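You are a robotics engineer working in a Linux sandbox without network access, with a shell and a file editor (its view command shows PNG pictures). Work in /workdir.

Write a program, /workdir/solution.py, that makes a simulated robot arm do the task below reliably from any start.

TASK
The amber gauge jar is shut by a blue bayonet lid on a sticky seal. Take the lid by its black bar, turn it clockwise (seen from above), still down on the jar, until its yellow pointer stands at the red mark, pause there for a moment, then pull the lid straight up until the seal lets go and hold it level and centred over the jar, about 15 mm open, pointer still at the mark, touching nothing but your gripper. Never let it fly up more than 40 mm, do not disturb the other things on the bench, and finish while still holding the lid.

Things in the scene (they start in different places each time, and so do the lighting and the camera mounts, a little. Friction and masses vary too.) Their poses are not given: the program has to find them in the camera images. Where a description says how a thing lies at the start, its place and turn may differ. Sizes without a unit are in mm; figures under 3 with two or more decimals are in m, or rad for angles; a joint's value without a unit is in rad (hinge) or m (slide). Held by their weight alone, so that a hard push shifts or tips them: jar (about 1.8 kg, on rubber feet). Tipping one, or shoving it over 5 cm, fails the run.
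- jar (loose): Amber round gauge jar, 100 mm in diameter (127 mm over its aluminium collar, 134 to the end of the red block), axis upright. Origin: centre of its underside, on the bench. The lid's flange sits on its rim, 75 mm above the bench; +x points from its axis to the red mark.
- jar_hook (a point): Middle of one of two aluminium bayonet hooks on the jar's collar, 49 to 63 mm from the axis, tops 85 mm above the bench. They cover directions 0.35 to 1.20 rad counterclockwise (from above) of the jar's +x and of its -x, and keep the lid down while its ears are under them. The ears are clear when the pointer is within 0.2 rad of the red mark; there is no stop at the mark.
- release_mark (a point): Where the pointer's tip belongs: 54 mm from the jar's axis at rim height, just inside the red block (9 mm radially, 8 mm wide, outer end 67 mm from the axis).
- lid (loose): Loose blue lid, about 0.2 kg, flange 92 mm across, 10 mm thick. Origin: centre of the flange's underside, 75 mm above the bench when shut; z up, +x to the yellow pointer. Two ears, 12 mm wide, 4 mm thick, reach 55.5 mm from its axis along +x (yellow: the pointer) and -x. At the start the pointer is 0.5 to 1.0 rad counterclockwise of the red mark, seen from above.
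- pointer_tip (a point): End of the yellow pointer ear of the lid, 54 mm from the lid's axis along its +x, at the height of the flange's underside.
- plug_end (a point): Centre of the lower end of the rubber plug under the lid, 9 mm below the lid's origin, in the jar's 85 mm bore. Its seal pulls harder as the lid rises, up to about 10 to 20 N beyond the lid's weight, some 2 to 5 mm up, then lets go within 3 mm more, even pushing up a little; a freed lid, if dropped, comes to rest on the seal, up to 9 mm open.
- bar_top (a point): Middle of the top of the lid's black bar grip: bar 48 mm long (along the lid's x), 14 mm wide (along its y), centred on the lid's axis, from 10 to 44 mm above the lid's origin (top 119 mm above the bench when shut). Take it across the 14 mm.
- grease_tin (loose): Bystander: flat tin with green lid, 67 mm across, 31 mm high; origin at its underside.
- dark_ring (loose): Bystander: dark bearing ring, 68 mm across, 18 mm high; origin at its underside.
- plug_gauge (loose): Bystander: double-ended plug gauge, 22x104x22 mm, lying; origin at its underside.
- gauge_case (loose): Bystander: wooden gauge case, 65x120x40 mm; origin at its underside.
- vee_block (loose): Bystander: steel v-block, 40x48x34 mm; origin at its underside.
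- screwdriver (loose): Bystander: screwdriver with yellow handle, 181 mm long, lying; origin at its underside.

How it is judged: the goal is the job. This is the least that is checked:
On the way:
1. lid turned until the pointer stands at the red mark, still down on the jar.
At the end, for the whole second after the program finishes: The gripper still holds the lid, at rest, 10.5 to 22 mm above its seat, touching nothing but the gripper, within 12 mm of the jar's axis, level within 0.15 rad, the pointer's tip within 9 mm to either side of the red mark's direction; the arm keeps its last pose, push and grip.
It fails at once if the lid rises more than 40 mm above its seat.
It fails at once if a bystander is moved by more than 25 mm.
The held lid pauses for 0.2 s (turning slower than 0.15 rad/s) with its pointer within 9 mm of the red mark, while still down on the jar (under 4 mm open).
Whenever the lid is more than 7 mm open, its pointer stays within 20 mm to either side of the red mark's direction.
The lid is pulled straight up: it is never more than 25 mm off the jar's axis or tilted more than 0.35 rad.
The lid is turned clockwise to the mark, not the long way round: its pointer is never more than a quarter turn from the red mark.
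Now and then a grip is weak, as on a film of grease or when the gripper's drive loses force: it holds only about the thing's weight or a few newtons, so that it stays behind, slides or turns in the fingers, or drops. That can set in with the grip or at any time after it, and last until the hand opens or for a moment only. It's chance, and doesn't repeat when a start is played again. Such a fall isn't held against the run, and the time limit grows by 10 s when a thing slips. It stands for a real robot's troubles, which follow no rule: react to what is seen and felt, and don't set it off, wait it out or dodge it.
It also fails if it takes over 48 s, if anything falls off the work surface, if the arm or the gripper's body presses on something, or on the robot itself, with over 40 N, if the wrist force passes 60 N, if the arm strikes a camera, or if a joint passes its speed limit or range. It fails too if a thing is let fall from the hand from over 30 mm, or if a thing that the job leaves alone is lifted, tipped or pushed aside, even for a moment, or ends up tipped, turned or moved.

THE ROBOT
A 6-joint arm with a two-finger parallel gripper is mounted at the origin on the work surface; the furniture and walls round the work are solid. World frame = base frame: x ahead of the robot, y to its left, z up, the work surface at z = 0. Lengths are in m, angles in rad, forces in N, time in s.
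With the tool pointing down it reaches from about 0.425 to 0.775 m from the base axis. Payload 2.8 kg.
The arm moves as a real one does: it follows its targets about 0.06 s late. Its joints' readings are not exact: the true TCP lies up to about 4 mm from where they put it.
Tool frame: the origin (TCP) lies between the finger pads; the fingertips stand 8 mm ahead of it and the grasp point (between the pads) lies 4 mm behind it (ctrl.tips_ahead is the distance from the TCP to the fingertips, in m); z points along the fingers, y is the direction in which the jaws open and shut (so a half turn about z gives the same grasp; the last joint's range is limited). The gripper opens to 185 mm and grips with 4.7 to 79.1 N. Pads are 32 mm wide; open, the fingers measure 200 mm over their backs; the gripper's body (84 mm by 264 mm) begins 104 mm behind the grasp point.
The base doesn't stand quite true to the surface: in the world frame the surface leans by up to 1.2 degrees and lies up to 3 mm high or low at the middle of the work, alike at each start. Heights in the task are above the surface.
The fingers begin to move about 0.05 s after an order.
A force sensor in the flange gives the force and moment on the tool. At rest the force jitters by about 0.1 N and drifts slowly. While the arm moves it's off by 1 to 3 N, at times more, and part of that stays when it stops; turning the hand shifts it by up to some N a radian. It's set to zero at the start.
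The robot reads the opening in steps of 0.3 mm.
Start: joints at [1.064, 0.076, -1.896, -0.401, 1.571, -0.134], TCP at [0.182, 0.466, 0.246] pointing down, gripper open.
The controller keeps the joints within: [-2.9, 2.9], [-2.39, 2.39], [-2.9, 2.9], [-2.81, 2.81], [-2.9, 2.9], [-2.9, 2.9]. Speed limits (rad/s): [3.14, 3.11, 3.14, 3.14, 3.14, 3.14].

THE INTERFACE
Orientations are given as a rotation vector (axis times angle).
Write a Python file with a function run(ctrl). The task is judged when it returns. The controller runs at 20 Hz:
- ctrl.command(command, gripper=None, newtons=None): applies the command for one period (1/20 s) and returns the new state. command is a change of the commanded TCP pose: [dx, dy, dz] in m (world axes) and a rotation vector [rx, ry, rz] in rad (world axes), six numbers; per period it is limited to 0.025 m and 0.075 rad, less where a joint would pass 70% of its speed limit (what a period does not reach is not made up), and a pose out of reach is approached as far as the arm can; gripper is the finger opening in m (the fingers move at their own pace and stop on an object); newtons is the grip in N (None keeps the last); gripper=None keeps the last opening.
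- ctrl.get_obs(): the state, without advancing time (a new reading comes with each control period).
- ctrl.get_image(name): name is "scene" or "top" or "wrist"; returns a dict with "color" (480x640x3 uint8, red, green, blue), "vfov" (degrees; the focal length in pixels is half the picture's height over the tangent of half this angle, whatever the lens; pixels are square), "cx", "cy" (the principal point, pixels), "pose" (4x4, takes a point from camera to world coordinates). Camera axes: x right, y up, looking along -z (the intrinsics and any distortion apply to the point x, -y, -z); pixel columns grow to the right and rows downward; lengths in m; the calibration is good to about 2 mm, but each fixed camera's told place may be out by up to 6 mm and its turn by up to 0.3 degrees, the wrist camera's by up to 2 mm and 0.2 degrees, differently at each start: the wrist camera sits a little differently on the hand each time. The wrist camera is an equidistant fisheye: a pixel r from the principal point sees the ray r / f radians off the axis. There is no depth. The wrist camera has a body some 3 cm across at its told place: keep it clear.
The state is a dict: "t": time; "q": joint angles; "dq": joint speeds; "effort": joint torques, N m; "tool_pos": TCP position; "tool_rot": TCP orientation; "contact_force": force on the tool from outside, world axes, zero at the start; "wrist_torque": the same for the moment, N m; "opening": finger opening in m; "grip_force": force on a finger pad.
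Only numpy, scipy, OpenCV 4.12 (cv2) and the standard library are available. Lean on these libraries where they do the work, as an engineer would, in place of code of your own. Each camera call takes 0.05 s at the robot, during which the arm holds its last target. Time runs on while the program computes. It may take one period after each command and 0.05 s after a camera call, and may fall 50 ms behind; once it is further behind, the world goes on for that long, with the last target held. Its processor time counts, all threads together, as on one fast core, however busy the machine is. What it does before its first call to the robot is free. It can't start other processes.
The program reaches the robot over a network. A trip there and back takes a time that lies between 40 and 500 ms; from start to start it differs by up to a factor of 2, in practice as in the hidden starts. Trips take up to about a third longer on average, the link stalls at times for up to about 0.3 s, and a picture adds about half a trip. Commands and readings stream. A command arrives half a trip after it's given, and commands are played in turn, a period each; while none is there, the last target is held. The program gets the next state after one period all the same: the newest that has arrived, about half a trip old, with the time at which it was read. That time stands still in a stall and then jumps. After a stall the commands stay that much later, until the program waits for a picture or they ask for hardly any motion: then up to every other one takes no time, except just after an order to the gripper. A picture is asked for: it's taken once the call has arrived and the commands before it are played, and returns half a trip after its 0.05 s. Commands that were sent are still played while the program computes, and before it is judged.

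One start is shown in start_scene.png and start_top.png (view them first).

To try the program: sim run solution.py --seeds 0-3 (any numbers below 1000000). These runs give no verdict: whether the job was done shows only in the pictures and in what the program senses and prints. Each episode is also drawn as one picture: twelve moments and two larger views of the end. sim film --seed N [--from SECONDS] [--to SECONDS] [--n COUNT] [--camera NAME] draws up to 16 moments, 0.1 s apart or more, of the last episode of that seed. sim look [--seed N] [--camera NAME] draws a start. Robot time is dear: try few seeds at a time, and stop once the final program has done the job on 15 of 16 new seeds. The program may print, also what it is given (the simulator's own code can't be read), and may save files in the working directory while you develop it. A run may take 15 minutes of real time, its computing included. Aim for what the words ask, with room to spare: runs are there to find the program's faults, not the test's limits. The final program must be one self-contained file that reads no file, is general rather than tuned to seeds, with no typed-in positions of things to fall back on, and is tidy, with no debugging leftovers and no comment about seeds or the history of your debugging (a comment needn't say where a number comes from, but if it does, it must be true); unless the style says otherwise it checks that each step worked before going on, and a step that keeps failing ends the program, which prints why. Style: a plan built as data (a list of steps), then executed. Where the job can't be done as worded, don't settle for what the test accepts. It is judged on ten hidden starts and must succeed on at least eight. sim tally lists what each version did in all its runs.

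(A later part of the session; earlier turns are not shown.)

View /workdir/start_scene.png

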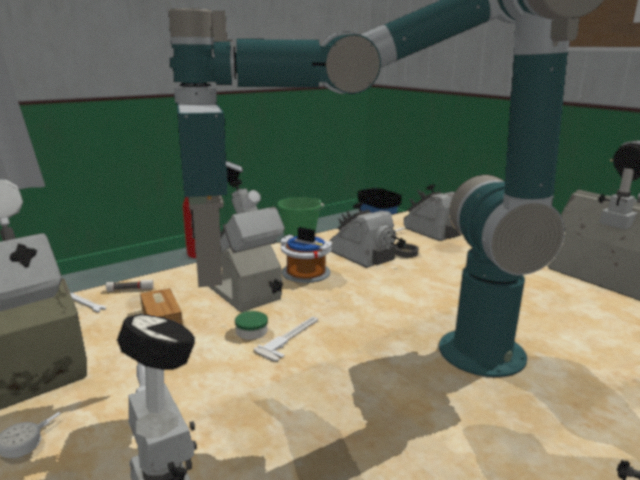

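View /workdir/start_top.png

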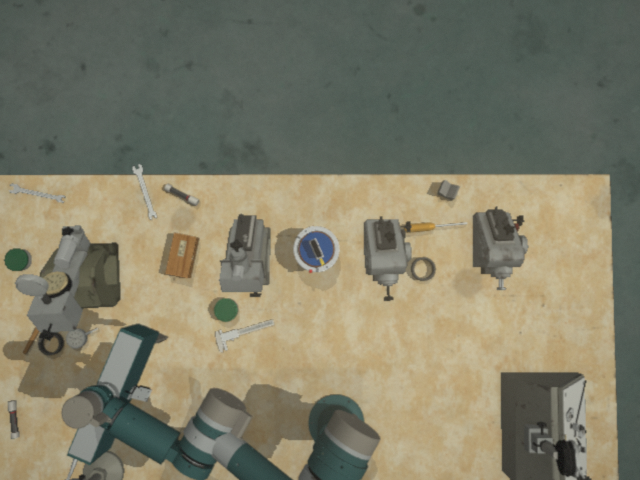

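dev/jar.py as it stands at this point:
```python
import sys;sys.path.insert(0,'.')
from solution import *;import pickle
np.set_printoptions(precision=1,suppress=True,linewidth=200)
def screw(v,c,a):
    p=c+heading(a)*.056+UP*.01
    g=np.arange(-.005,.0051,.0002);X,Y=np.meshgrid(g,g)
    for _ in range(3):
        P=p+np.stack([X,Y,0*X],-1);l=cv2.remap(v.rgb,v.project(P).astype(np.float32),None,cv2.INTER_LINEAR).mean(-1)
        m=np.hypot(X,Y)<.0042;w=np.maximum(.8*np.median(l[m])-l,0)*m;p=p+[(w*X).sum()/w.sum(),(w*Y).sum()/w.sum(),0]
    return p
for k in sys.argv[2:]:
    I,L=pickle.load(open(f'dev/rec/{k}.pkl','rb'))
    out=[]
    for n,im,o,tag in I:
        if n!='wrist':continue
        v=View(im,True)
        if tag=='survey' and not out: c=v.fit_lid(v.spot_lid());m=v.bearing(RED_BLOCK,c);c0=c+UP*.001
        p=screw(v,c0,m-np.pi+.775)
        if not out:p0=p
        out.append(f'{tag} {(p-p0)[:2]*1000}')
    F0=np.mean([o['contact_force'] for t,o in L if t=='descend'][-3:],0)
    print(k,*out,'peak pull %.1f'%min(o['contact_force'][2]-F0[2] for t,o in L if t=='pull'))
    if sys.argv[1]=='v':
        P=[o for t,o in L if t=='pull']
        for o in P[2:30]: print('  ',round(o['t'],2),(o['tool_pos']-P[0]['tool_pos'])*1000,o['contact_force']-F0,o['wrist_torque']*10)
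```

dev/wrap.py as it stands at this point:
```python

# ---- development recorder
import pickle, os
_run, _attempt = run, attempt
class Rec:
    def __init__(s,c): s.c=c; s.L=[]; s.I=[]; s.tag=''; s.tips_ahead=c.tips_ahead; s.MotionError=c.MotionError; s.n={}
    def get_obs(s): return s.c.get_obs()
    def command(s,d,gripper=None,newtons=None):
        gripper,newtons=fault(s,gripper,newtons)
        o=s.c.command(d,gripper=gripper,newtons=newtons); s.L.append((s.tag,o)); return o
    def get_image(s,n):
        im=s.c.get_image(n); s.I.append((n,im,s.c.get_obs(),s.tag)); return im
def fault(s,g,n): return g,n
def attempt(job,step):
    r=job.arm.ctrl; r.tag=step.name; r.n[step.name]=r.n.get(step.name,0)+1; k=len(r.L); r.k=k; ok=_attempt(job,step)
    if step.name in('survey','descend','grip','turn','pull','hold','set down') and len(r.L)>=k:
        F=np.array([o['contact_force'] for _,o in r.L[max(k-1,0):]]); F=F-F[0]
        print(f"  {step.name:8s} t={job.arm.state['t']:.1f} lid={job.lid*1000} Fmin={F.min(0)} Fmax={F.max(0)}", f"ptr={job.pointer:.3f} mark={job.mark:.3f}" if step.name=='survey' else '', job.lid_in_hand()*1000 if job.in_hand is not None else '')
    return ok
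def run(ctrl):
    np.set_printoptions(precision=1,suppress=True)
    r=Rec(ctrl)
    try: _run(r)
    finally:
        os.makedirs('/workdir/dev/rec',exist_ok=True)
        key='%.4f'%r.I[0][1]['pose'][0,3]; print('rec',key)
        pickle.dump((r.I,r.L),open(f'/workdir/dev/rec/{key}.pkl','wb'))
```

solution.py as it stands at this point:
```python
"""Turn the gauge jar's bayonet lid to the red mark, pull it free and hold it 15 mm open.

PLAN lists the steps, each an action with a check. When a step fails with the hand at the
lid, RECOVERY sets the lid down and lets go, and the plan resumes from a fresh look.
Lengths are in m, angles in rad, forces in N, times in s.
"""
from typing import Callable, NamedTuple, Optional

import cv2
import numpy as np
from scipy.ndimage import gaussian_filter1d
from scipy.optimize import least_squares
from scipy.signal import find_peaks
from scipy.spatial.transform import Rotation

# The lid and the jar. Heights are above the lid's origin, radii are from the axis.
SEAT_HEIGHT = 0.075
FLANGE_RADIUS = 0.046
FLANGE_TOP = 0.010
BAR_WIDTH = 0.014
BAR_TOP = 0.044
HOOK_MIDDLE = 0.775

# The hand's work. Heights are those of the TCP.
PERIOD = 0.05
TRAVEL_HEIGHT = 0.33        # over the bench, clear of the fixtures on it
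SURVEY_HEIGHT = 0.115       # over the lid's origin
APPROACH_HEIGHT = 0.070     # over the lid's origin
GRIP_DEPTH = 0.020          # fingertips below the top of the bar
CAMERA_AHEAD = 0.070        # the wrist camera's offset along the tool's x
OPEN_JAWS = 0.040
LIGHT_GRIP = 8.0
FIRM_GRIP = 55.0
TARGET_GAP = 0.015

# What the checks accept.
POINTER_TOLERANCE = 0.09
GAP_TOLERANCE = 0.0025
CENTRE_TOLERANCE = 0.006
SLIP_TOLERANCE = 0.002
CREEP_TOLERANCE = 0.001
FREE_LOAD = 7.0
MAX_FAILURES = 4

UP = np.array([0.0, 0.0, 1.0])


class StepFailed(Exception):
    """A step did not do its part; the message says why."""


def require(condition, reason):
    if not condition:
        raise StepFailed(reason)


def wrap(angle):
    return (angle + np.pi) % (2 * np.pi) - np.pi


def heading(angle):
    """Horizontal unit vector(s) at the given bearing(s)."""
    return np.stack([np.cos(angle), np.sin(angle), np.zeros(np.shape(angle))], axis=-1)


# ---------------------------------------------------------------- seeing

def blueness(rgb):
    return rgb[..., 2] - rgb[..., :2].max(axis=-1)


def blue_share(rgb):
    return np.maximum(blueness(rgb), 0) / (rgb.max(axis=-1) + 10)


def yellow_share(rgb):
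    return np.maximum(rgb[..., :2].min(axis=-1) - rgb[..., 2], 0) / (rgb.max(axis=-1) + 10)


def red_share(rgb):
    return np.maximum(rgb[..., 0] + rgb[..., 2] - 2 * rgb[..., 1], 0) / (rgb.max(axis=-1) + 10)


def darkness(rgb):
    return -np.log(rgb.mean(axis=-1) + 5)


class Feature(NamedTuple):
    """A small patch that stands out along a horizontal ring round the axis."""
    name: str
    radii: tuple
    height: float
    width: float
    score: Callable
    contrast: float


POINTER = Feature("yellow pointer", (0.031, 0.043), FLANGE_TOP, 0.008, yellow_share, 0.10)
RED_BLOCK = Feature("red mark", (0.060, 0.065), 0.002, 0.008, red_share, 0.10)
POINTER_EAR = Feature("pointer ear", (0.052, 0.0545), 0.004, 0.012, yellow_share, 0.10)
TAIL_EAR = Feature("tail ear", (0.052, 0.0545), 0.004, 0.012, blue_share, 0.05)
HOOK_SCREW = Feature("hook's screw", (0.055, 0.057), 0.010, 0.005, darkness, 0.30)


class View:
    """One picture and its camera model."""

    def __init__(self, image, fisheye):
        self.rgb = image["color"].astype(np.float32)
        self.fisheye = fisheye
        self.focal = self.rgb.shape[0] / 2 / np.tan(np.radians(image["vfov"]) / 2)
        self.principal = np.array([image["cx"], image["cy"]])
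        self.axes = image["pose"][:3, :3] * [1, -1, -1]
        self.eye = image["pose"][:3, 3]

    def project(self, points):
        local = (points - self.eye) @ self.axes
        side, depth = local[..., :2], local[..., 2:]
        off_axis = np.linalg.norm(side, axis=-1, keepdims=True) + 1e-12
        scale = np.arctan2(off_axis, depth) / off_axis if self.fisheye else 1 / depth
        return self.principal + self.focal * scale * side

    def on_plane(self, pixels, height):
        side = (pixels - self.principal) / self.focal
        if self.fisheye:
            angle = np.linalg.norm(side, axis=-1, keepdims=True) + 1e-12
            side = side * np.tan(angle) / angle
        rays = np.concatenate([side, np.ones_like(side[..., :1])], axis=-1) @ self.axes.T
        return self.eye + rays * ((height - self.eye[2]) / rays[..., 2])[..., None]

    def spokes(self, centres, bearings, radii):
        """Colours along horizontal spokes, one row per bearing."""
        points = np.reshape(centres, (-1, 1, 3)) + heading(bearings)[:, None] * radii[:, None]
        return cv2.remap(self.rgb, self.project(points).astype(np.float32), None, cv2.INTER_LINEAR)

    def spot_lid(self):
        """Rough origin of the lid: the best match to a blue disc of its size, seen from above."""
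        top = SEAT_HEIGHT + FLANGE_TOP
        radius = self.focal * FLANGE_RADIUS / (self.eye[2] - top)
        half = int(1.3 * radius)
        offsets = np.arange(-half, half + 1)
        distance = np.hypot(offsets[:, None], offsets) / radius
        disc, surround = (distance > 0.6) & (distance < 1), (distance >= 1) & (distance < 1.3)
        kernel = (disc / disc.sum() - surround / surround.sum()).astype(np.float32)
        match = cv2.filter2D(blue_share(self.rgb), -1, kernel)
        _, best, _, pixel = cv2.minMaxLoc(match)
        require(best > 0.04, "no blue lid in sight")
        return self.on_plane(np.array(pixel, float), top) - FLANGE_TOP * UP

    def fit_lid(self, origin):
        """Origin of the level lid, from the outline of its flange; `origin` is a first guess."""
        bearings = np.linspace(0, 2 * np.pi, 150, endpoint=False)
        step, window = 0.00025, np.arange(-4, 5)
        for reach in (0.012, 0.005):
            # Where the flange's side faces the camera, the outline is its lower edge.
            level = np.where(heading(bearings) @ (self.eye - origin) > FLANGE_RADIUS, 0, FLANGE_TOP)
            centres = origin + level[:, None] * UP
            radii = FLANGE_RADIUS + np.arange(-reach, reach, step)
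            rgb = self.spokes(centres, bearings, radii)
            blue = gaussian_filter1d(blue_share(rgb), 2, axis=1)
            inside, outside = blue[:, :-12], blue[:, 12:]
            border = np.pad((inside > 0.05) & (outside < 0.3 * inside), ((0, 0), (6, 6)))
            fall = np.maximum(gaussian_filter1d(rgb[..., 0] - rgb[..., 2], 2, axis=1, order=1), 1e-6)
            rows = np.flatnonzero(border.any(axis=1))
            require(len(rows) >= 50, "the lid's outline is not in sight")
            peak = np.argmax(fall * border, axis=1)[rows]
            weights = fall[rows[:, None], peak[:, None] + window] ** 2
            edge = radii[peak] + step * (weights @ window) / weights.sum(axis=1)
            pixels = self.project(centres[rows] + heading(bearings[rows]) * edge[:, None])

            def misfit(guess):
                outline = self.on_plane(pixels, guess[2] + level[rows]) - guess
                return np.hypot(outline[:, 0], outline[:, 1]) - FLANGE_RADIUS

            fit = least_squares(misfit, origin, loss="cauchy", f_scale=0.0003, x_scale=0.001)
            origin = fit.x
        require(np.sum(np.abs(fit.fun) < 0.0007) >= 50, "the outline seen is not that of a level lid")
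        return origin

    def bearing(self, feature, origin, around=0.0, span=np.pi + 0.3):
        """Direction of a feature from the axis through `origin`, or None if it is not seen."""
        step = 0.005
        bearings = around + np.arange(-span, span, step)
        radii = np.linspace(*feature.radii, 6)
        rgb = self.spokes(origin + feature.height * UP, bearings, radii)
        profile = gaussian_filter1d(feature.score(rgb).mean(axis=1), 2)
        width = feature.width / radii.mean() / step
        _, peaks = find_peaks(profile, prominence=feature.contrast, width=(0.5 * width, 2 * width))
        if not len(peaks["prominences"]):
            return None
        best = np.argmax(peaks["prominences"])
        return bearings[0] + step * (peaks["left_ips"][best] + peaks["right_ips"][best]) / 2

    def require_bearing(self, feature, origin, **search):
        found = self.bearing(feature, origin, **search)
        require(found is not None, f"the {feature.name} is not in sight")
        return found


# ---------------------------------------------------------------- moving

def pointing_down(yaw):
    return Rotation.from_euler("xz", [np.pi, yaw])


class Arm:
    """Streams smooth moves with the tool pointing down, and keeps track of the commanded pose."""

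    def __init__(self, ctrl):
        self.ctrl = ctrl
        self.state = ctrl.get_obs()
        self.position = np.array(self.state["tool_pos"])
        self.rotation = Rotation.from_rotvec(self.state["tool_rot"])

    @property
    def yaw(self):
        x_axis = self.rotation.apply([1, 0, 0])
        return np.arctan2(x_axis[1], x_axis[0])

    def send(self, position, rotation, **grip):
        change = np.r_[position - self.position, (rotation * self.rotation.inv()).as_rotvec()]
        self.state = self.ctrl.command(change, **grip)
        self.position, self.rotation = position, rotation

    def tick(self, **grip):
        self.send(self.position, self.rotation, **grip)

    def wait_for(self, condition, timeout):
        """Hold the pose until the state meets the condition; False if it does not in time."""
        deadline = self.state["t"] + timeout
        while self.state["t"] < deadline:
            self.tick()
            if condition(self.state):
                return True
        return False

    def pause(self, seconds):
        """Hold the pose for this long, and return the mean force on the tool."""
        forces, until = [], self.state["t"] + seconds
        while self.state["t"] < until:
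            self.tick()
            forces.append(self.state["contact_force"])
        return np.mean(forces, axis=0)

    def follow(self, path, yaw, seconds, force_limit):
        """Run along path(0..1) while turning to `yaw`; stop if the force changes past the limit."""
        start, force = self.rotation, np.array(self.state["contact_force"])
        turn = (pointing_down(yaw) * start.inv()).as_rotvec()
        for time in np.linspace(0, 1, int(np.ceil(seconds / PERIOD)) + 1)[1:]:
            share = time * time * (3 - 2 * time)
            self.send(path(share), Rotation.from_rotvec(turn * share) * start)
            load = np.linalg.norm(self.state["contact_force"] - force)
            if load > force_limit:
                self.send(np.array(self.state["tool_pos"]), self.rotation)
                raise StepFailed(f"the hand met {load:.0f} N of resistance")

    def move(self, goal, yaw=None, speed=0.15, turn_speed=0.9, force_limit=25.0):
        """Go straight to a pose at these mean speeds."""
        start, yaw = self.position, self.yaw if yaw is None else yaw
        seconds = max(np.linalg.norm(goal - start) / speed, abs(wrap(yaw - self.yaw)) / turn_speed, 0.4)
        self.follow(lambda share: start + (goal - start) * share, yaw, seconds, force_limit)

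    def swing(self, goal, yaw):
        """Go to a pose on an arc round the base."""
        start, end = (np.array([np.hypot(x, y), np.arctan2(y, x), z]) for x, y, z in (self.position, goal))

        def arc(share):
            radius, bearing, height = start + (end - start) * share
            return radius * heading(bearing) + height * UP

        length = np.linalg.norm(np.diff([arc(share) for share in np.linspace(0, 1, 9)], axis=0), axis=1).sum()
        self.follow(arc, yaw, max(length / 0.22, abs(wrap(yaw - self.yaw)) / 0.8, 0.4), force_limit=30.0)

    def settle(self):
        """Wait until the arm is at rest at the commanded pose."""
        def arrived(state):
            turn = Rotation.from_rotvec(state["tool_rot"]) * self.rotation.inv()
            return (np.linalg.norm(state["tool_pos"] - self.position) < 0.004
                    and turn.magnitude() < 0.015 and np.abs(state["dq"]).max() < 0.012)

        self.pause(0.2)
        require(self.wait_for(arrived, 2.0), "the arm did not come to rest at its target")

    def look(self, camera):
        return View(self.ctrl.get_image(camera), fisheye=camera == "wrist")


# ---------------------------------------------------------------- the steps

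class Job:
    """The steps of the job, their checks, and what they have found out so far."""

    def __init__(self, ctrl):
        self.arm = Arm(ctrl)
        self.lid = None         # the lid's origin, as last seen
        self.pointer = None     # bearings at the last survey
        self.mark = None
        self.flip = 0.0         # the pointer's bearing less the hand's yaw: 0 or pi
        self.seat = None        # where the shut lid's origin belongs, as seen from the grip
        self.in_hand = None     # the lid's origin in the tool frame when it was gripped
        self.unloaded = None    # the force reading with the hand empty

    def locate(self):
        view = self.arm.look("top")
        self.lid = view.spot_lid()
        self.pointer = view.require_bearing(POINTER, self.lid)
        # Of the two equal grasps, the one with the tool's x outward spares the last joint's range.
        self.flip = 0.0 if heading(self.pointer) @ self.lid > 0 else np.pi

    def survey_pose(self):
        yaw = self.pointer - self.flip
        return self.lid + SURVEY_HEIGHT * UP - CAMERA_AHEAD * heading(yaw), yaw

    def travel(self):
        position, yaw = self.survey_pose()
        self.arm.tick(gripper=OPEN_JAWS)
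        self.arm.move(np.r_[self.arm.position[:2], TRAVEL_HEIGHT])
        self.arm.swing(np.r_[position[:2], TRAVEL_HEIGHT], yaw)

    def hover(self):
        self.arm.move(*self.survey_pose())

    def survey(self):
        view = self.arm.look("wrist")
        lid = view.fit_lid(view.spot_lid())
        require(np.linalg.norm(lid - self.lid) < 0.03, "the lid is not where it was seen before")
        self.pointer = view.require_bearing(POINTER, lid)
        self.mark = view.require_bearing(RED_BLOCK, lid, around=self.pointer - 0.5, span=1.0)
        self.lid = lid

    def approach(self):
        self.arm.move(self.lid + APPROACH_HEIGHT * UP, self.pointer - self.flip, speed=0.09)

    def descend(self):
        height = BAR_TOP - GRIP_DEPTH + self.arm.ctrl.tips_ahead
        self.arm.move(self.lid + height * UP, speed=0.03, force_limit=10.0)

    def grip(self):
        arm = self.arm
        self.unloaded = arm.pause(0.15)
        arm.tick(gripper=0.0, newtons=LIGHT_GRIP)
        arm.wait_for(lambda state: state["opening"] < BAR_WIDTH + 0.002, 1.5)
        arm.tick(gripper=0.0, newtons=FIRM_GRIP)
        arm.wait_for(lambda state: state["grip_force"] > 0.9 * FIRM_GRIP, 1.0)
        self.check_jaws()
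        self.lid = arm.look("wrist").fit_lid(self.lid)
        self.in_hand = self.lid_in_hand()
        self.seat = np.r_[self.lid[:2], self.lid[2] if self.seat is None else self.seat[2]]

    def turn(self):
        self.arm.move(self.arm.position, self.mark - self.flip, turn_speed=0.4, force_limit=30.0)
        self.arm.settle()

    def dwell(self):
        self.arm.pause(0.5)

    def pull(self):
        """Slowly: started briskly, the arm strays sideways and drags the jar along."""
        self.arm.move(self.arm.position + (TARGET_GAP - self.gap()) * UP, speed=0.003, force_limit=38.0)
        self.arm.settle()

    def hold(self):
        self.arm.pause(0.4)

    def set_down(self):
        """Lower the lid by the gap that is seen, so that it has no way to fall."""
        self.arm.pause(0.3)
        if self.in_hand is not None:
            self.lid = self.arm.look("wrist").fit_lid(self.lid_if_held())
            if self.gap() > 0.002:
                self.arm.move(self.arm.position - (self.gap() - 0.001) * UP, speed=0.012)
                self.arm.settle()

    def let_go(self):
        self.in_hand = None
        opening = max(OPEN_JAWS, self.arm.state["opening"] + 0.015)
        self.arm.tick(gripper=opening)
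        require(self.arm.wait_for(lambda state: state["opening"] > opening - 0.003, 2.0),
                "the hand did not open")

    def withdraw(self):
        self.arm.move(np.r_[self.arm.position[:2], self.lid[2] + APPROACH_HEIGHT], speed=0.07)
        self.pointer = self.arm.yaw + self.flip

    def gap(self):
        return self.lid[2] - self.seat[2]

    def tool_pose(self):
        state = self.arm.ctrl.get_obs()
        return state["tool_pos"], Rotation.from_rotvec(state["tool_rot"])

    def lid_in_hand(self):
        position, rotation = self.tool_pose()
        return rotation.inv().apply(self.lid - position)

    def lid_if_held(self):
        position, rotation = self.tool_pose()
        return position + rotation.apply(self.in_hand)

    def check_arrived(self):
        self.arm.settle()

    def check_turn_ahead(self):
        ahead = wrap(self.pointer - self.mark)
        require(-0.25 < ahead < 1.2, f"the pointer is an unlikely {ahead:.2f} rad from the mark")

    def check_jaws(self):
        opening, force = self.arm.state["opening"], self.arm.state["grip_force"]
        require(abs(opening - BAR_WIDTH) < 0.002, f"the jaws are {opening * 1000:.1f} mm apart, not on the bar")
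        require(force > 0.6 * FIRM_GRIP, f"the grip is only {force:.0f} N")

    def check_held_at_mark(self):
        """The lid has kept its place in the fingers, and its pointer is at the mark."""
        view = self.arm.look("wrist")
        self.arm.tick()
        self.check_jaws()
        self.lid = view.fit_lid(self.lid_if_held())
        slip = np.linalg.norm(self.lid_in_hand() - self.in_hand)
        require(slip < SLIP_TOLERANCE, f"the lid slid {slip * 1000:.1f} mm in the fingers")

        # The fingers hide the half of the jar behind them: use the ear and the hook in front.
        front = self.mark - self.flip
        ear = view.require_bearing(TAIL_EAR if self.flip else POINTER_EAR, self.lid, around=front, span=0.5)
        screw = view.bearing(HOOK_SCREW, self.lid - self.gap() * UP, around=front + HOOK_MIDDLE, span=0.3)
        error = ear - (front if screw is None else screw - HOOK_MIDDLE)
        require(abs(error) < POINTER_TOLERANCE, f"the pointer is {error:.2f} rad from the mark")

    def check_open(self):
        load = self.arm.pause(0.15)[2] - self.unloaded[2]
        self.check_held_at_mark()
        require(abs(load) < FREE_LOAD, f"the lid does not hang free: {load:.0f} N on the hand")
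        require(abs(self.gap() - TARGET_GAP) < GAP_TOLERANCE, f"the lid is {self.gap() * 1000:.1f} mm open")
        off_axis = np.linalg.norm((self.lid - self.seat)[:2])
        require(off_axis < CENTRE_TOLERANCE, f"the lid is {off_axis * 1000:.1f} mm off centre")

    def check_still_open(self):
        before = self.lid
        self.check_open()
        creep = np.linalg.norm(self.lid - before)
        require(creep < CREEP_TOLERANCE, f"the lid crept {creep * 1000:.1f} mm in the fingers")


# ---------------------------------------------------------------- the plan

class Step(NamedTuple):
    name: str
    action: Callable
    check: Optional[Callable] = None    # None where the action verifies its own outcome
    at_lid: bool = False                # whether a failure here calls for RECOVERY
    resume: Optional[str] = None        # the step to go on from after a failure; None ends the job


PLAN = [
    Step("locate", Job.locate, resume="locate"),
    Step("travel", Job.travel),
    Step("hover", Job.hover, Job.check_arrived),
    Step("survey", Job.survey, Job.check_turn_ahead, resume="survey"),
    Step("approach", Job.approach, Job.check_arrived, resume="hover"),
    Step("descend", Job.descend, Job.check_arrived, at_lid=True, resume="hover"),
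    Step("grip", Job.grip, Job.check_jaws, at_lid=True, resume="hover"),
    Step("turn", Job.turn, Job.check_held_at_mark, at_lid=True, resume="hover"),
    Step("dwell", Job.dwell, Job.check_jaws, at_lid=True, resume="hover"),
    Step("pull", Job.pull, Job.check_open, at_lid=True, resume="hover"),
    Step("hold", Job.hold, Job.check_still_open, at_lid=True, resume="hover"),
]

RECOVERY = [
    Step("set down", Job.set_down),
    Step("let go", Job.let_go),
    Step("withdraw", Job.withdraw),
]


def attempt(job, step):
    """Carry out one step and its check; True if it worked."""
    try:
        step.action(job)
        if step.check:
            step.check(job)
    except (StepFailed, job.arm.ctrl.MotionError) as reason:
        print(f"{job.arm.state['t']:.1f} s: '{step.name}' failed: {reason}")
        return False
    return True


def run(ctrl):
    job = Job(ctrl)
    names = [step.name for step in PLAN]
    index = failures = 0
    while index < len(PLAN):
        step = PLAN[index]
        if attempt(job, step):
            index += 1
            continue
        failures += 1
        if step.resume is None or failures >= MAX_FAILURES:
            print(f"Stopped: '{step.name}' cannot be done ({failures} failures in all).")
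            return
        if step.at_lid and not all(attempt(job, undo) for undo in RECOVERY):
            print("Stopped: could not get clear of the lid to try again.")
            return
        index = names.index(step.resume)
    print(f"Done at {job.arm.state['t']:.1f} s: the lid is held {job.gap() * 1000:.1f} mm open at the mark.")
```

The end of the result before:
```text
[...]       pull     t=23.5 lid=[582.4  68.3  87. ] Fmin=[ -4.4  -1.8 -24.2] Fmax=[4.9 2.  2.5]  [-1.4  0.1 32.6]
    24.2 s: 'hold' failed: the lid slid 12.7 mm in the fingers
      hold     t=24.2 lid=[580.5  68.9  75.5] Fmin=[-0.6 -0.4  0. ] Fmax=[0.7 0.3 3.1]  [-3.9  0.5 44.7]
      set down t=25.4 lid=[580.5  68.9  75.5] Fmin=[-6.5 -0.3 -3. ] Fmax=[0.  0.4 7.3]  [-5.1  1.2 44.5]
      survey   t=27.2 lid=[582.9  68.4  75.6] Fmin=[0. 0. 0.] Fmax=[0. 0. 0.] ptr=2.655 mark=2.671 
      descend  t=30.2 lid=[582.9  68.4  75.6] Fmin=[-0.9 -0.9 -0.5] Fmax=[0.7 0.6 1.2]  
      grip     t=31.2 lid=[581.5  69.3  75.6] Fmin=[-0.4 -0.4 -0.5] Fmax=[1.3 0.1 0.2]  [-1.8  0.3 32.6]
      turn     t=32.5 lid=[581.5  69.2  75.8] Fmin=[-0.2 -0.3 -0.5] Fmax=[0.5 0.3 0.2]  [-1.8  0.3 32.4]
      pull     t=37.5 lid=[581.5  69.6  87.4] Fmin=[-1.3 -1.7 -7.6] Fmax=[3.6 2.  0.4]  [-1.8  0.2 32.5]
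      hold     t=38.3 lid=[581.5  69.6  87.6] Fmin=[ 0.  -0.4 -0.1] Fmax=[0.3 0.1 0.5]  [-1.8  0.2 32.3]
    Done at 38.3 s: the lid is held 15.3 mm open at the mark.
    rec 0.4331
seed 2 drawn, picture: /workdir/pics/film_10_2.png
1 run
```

```bash
cd /workdir; sed -i 's/P\[2:30\]/P[6:90:3]/' dev/jar.py; python3 dev/jar.py v 0.4308; python3 - <<'E'
import pickle,cv2,numpy as np
I,L=pickle.load(open('dev/rec/0.4331.pkl','rb'))
print([t for n,_,_,t in I])
W=[cv2.resize(im['color'][(50 if t=='survey' else 150):,225:465,::-1][:220],None,fx=2,fy=2,interpolation=cv2.INTER_CUBIC) for n,im,_,t in I[-9:]]
cv2.imwrite('m.png',np.vstack([np.hstack(W[k:k+3]) for k in (0,3,6)]))
E
sim film --seed 2 --from 23.3 --to 38.5 --n 4 --camera scene
```

View /workdir/m.png

```text
0.4308 survey [0. 0.] grip [-0.8 -0.1] turn [0.  0.4] pull [-1.2  2.8] hold [-1.2  2.8] peak pull -19.9
   11.39 [ 0. -0.  0.] [-1.4 -4.1  6.5] [-12.4  -3.    2.6]
   11.55 [ 0. -0.  0.] [-0.9 -3.8  6.6] [-12.4  -3.    2.6]
   11.7 [-0. -0.  0.] [-1.3 -3.9  6.5] [-12.5  -3.1   2.6]
   11.85 [-0.  0.  0.] [-1.2 -4.1  6.6] [-12.4  -3.    2.6]
   12.0 [-0.  -0.   0.1] [-1.3 -4.7  2.3] [-13.   -2.4   2.2]
   12.14 [-0.6  0.   0.2] [ 2.4 -4.1 -0.8] [-10.  -11.1   0.4]
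   12.3 [-1.3  0.1  0.3] [ 4.7 -4.1 -6.1] [ -9.7 -18.3   0.4]
   12.45 [-1.7  0.1  0.4] [ 4.4 -3.5 -6.3] [ -9.  -17.8   0.5]
   12.61 [-2.3  0.1  0.5] [ 4.1 -3.3 -7.8] [ -7.  -17.2   0.3]
   12.75 [-2.7  0.2  0.6] [ 3.3 -2.7 -9.6] [ -6.1 -15.3   0.3]
   12.91 [-3.1  0.3  0.8] [  1.4  -2.9 -12. ] [ -6.5 -12.3   0.8]
   13.05 [-2.7  0.5  1.9] [  0.1  -2.9 -13.8] [-7.6 -6.5  1.1]
   13.2 [-2.3  0.6  3.1] [ -1.9  -1.7 -17.9] [-4.1 -1.8  0.6]
   13.34 [-1.8  0.6  4.2] [ -1.9  -2.1 -19.9] [-1.5 -0.4  0.7]
   13.5 [-0.1  0.8  6.7] [-4.6  1.2 -4.1] [7.9 7.4 0. ]
   13.65 [2.2 0.6 9.7] [-1.6 -2.1 -2.7] [ 0.3 -0.5  1. ]
   13.8 [1.3 0.6 9.3] [-1.5 -0.7 -2.8] [ 0.5 -0.2  0.8]
   13.94 [0.5 0.5 9.2] [-1.3 -1.1 -2.8] [ 0.4 -0.3  0.9]
   14.1 [-0.1  0.5  9.3] [-1.3 -0.7 -2.7] [ 0.3 -0.3  0.8]
   14.26 [ 0.   0.5 10. ] [-1.5 -0.3 -3. ] [ 0.3 -0.5  0.8]
   14.4 [-0.   0.5 10.6] [-1.4 -0.5 -2.6] [ 0.3 -0.3  0.9]
   14.55 [-0.1  0.5 11.2] [-1.5 -0.6 -3. ] [ 0.4 -0.3  0.8]
   14.69 [-0.1  0.5 11.7] [-2.  -0.3 -2.7] [ 0.3 -0.3  0.8]
   14.86 [-0.1  0.5 12.3] [-1.6 -0.7 -2.5] [ 0.3 -0.4  0.8]
   15.0 [-0.1  0.5 12.8] [-1.8 -1.2 -2.4] [ 0.4 -0.3  1. ]
   15.14 [-0.1  0.5 13.3] [-1.6 -1.2 -3.1] [ 0.4 -0.4  0.9]
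   15.29 [-0.1  0.5 13.7] [-1.7 -1.2 -3.2] [ 0.4 -0.4  0.9]
   15.44 [-0.1  0.5 14.1] [-1.7 -0.9 -3.4] [ 0.4 -0.3  0.9]
['locate', 'survey', 'grip', 'turn', 'set down', 'survey', 'grip', 'turn', 'pull', 'hold', 'set down', 'survey', 'grip', 'turn', 'pull', 'hold']
picture: /workdir/pics/part_1_2.png
```

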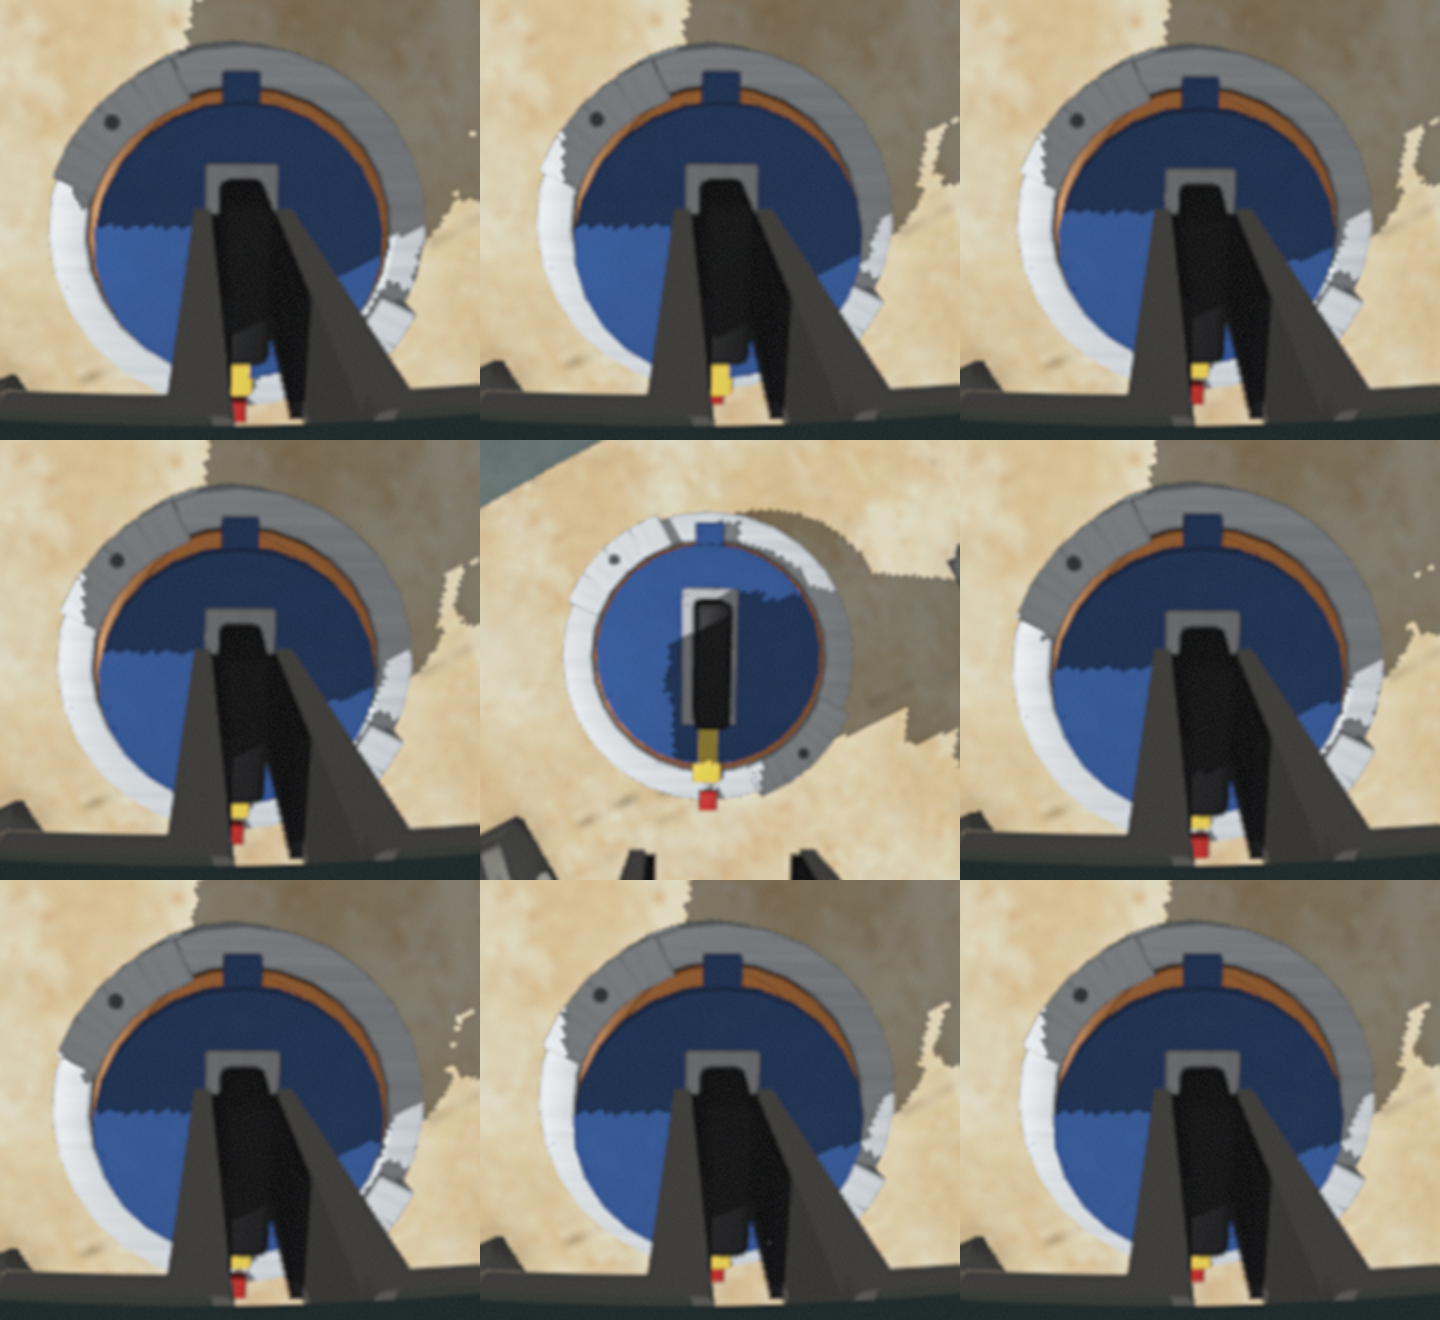

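```bash
cd /workdir; python3 - <<'E'
s=open('solution.py').read()
def rep(a,b):
    global s
    assert s.count(a)==1,a
    s=s.replace(a,b)
i=s.index("    def grip(self):");j=s.index("    def turn(self):")
s=s[:i]+'''    def close(self):
        self.unloaded = self.arm.pause(0.15)
        self.arm.tick(gripper=0.0, newtons=LIGHT_GRIP)
        self.arm.wait_for(lambda state: state["opening"] < BAR_WIDTH + 0.002, 1.5)
        self.sight_lid()

    def press_home(self):
        """A dropped lid lies askew on its seal: push it flat, letting it pivot and slide in the light grip."""
        if self.gap() > SHUT_TOLERANCE:
            self.arm.move(self.arm.position - (self.gap() + 0.004) * UP, speed=0.008, force_limit=30.0)
            self.arm.settle()
            self.sight_lid()

    def squeeze(self):
        self.arm.tick(gripper=0.0, newtons=FIRM_GRIP)
        self.arm.wait_for(lambda state: state["grip_force"] > 0.9 * FIRM_GRIP, 1.0)
        self.sight_lid()
        self.in_hand = self.lid_in_hand()

'''+s[j:]
rep('''"""Slowly: started briskly, the arm strays sideways and drags the jar along."""''','''"""Pull slowly, which lessens the arm's sideways stray and its drag on the jar."""''')
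i=s.index("    def set_down(self):");j=s.index("    def let_go(self):")
s=s[:i]+'''    def set_down(self):
        """Lower a lid that is still up in the fingers onto its seal."""
        if self.in_hand is not None:
            self.arm.pause(0.2)
            self.lid = self.arm.look("wrist").fit_lid(self.lid_if_held())
            if self.gap() > RESTING_GAP:
                self.arm.move(self.arm.position - (self.gap() - RESTING_GAP) * UP, speed=0.012)
                self.arm.settle()

'''+s[j:]
rep('''    def gap(self):''','''    def sight_lid(self):
        """See the lid on the jar from the grip; the first sight, with the lid shut, gives the seat's height."""
        self.lid = self.arm.look("wrist").fit_lid(self.lid)
        self.seat = np.r_[self.lid[:2], self.lid[2] if self.seat is None else self.seat[2]]

    def gap(self):''')
i=s.index("    def check_jaws(self):");j=s.index("    def check_held_at_mark")
s=s[:i]+'''    def check_on_bar(self):
        opening = self.arm.ctrl.get_obs()["opening"]
        require(abs(opening - BAR_WIDTH) < 0.002, f"the jaws are {opening * 1000:.1f} mm apart, not on the bar")

    def check_shut(self):
        require(self.gap() <= SHUT_TOLERANCE, f"the lid stays {self.gap() * 1000:.1f} mm off its seat")

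    def check_grip(self):
        self.check_on_bar()
        force = self.arm.ctrl.get_obs()["grip_force"]
        require(force > 0.6 * FIRM_GRIP, f"the grip is only {force:.0f} N")

'''+s[j:]
rep('''    Step("grip", Job.grip, Job.check_jaws, at_lid=True, resume="hover"),
''','''    Step("close", Job.close, Job.check_on_bar, at_lid=True, resume="hover"),
    Step("press home", Job.press_home, Job.check_shut, at_lid=True, resume="hover"),
    Step("squeeze", Job.squeeze, Job.check_grip, at_lid=True, resume="hover"),
''')
s=s.replace("check_jaws","check_grip")
rep("LIGHT_GRIP = 8.0","LIGHT_GRIP = 6.0")
rep("TARGET_GAP = 0.015\n","TARGET_GAP = 0.015\nRESTING_GAP = 0.007         # where a freed lid is let go\n")
rep("SLIP_TOLERANCE = 0.002","SHUT_TOLERANCE = 0.0015\nSLIP_TOLERANCE = 0.0016")
rep('''                self.send(np.array(self.state["tool_pos"]), self.rotation)
''','''                for position in np.linspace(self.position, self.state["tool_pos"], 5)[1:]:
                    self.send(position, self.rotation)
''')
rep("stop if the force changes past the limit.","give way if the force changes past the limit.")
open('solution.py','w').write(s)
E
sed -i "s/'grip','turn'/'close','press home','squeeze','turn'/" dev/wrap.py
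cat > dev/fB.py <<'E'

def fault(s,g,n):
    if s.tag=='hold' and s.n['hold']==1: return (0.016 if len(s.L)-s.k<4 else 0.0),n
    return g,n
E
cat solution.py dev/wrap.py > dev/r.py;cat dev/r.py dev/fB.py > dev/rB.py; sim run dev/rB.py --seeds 2,3
```

```text
seed 2: ran (42.42 s)
  peaks (forces smoothed over 0.04 s; joint_speed as a share of its limit): {'wrist_N': 17.36, 'joint_speed': 0.26}
  printed:
      survey   t=4.6 lid=[583.1  67.4  72.2] Fmin=[0. 0. 0.] Fmax=[0. 0. 0.] ptr=-3.095 mark=-3.622 
      descend  t=7.6 lid=[583.1  67.4  72.2] Fmin=[-0.1 -1.  -1. ] Fmax=[2.  0.4 0.7]  
      close    t=8.1 lid=[582.2  67.5  72.3] Fmin=[-0.3 -0.2 -0.4] Fmax=[0.6 0.4 0.2]  
      press home t=8.1 lid=[582.2  67.5  72.3] Fmin=[0. 0. 0.] Fmax=[0. 0. 0.]  
      squeeze  t=8.4 lid=[582.3  67.5  72.3] Fmin=[-0.9 -1.3 -0.4] Fmax=[0.  0.  3.4]  [-1.1  0.1 32.5]
      turn     t=10.4 lid=[582.4  68.   72.5] Fmin=[ 0.  -0.5 -1.8] Fmax=[2.2 1.5 2.3]  [-1.2  0.1 32.4]
      pull     t=16.6 lid=[582.2  68.2  86.9] Fmin=[ -8.6  -2.6 -23.6] Fmax=[3.3 1.6 0.1]  [-1.3  0.1 32.8]
    17.5 s: 'hold' failed: the lid slid 8.2 mm in the fingers
      hold     t=17.5 lid=[582.   68.3  79.5] Fmin=[-1.  -0.4 -0.2] Fmax=[1.3 1.1 2.3]  [-1.9  0.4 40.7]
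      set down t=18.5 lid=[582.   68.3  79.5] Fmin=[ 0.   0.  -0.4] Fmax=[0.7 0.4 0.3]  [-1.9  0.4 40.7]
      survey   t=20.4 lid=[583.3  67.8  78.9] Fmin=[0. 0. 0.] Fmax=[0. 0. 0.] ptr=2.659 mark=2.654 
      descend  t=23.4 lid=[583.3  67.8  78.9] Fmin=[-0.3 -1.6 -1. ] Fmax=[1.3 0.1 0.6]  
      close    t=23.9 lid=[582.2  68.6  79.5] Fmin=[-0.3 -0.5 -0.2] Fmax=[1.7 0.2 0.3]  
    25.8 s: 'press home' failed: the lid stays 3.0 mm off its seat
      press home t=25.8 lid=[581.9  69.4  75.2] Fmin=[-8.3 -3.8 -1.1] Fmax=[ 0.   1.2 11.7]  
      set down t=25.8 lid=[581.9  69.4  75.2] Fmin=[0. 0. 0.] Fmax=[0. 0. 0.]  
      survey   t=28.0 lid=[581.5  68.4  75.6] Fmin=[0. 0. 0.] Fmax=[0. 0. 0.] ptr=2.652 mark=2.652 
      descend  t=31.0 lid=[581.5  68.4  75.6] Fmin=[-0.5 -1.6 -0.7] Fmax=[1.1 0.4 0.8]  
      close    t=31.5 lid=[579.9  69.1  76. ] Fmin=[-0.1 -0.4 -0.4] Fmax=[0.6 0.3 0.1]  
      press home t=32.9 lid=[579.8  69.6  73. ] Fmin=[-6.1 -6.1  0. ] Fmax=[ 4.8  0.  12.9]  
      squeeze  t=33.2 lid=[579.8  69.6  73. ] Fmin=[-0.6 -0.2 -0.1] Fmax=[0.2 0.  0.6]  [-3.8  0.  29. ]
      turn     t=34.2 lid=[579.8  69.7  73. ] Fmin=[-0.3 -0.4 -0.2] Fmax=[0.2 0.2 0.4]  [-3.8  0.  29. ]
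      pull     t=40.2 lid=[578.1  70.7  85.7] Fmin=[ -4.   -0.6 -21.8] Fmax=[6.3 4.1 2.4]  [-4.   0.1 29.3]
      hold     t=41.0 lid=[578.1  70.6  85.7] Fmin=[-0.1 -0.3 -0. ] Fmax=[0.6 0.3 0.3]  [-4.   0.1 29.3]
    Done at 41.0 s: the lid is held 13.4 mm open at the mark.
    rec 0.4331
seed 3: ran (40.97 s)
  peaks (forces smoothed over 0.04 s; joint_speed as a share of its limit): {'wrist_N': 24.93, 'joint_speed': 0.28}
  printed:
      survey   t=4.5 lid=[500.7  79.6  73.1] Fmin=[0. 0. 0.] Fmax=[0. 0. 0.] ptr=-2.450 mark=-3.033 
      descend  t=7.5 lid=[500.7  79.6  73.1] Fmin=[-0.5 -1.  -0.7] Fmax=[1.3 0.9 0.8]  
      close    t=8.0 lid=[499.6  79.5  73.8] Fmin=[-0.3 -2.7 -0.4] Fmax=[0.2 0.1 3.2]  
      press home t=8.0 lid=[499.6  79.5  73.8] Fmin=[0. 0. 0.] Fmax=[0. 0. 0.]  
      squeeze  t=8.3 lid=[499.5  79.5  73.8] Fmin=[ 0.  0. -5.] Fmax=[3.1 2.2 0. ]  [-1.6 -0.4 32. ]
      turn     t=10.6 lid=[499.6  79.3  74. ] Fmin=[-2.6 -3.9  0. ] Fmax=[0.  0.  4.5]  [-1.5 -0.3 31.9]
      pull     t=16.8 lid=[499.3  80.3  88.7] Fmin=[ -4.2  -0.8 -19.2] Fmax=[4.  5.  0.5]  [-1.7 -0.5 32.1]
    17.6 s: 'hold' failed: the lid slid 7.3 mm in the fingers
      hold     t=17.6 lid=[499.2  80.2  81.7] Fmin=[-0.3 -0.1 -0.2] Fmax=[0.2 1.5 2.3]  [-2.  -0.5 39.2]
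      set down t=18.7 lid=[499.2  80.2  81.7] Fmin=[-0.6 -0.2 -1.2] Fmax=[0.3 0.5 0.4]  [-2.4 -0.6 39.5]
      survey   t=20.5 lid=[500.8  80.5  79.9] Fmin=[0. 0. 0.] Fmax=[0. 0. 0.] ptr=-3.030 mark=-3.032 
      descend  t=23.6 lid=[500.8  80.5  79.9] Fmin=[-1.  -0.8 -0.2] Fmax=[1.4 0.8 2. ]  
      close    t=24.2 lid=[499.4  81.6  81.6] Fmin=[-0.1 -0.5 -0.1] Fmax=[1.6 0.4 1.2]  
    28.1 s: 'press home' failed: the arm did not come to rest at its target
      press home t=28.1 lid=[499.4  81.6  81.6] Fmin=[-5.2 -9.6 -1.2] Fmax=[ 0.   1.3 12.3]  
      set down t=28.1 lid=[499.4  81.6  81.6] Fmin=[0. 0. 0.] Fmax=[0. 0. 0.]  
      survey   t=30.1 lid=[500.5  81.1  75.8] Fmin=[0. 0. 0.] Fmax=[0. 0. 0.] ptr=-2.987 mark=-3.018 
      descend  t=33.2 lid=[500.5  81.1  75.8] Fmin=[-0.4 -0.9 -1. ] Fmax=[1.3 0.6 1.3]  
      close    t=33.7 lid=[499.2  82.6  80.7] Fmin=[ 0.  -3.2 -0. ] Fmax=[2.3 0.5 3.8]  
    37.5 s: 'press home' failed: the arm did not come to rest at its target
      press home t=37.5 lid=[499.2  82.6  80.7] Fmin=[ -8.5 -11.   -1. ] Fmax=[ 0.   0.6 19.2]  
      set down t=37.5 lid=[499.2  82.6  80.7] Fmin=[0. 0. 0.] Fmax=[0. 0. 0.]  
    39.5 s: 'let go' failed: the hand did not open
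    Stopped: could not get clear of the lid to try again.
    rec 0.4484
seed 2 drawn, picture: /workdir/pics/film_12_2.png
seed 3 drawn, picture: /workdir/pics/film_12_3.png
2 run
```

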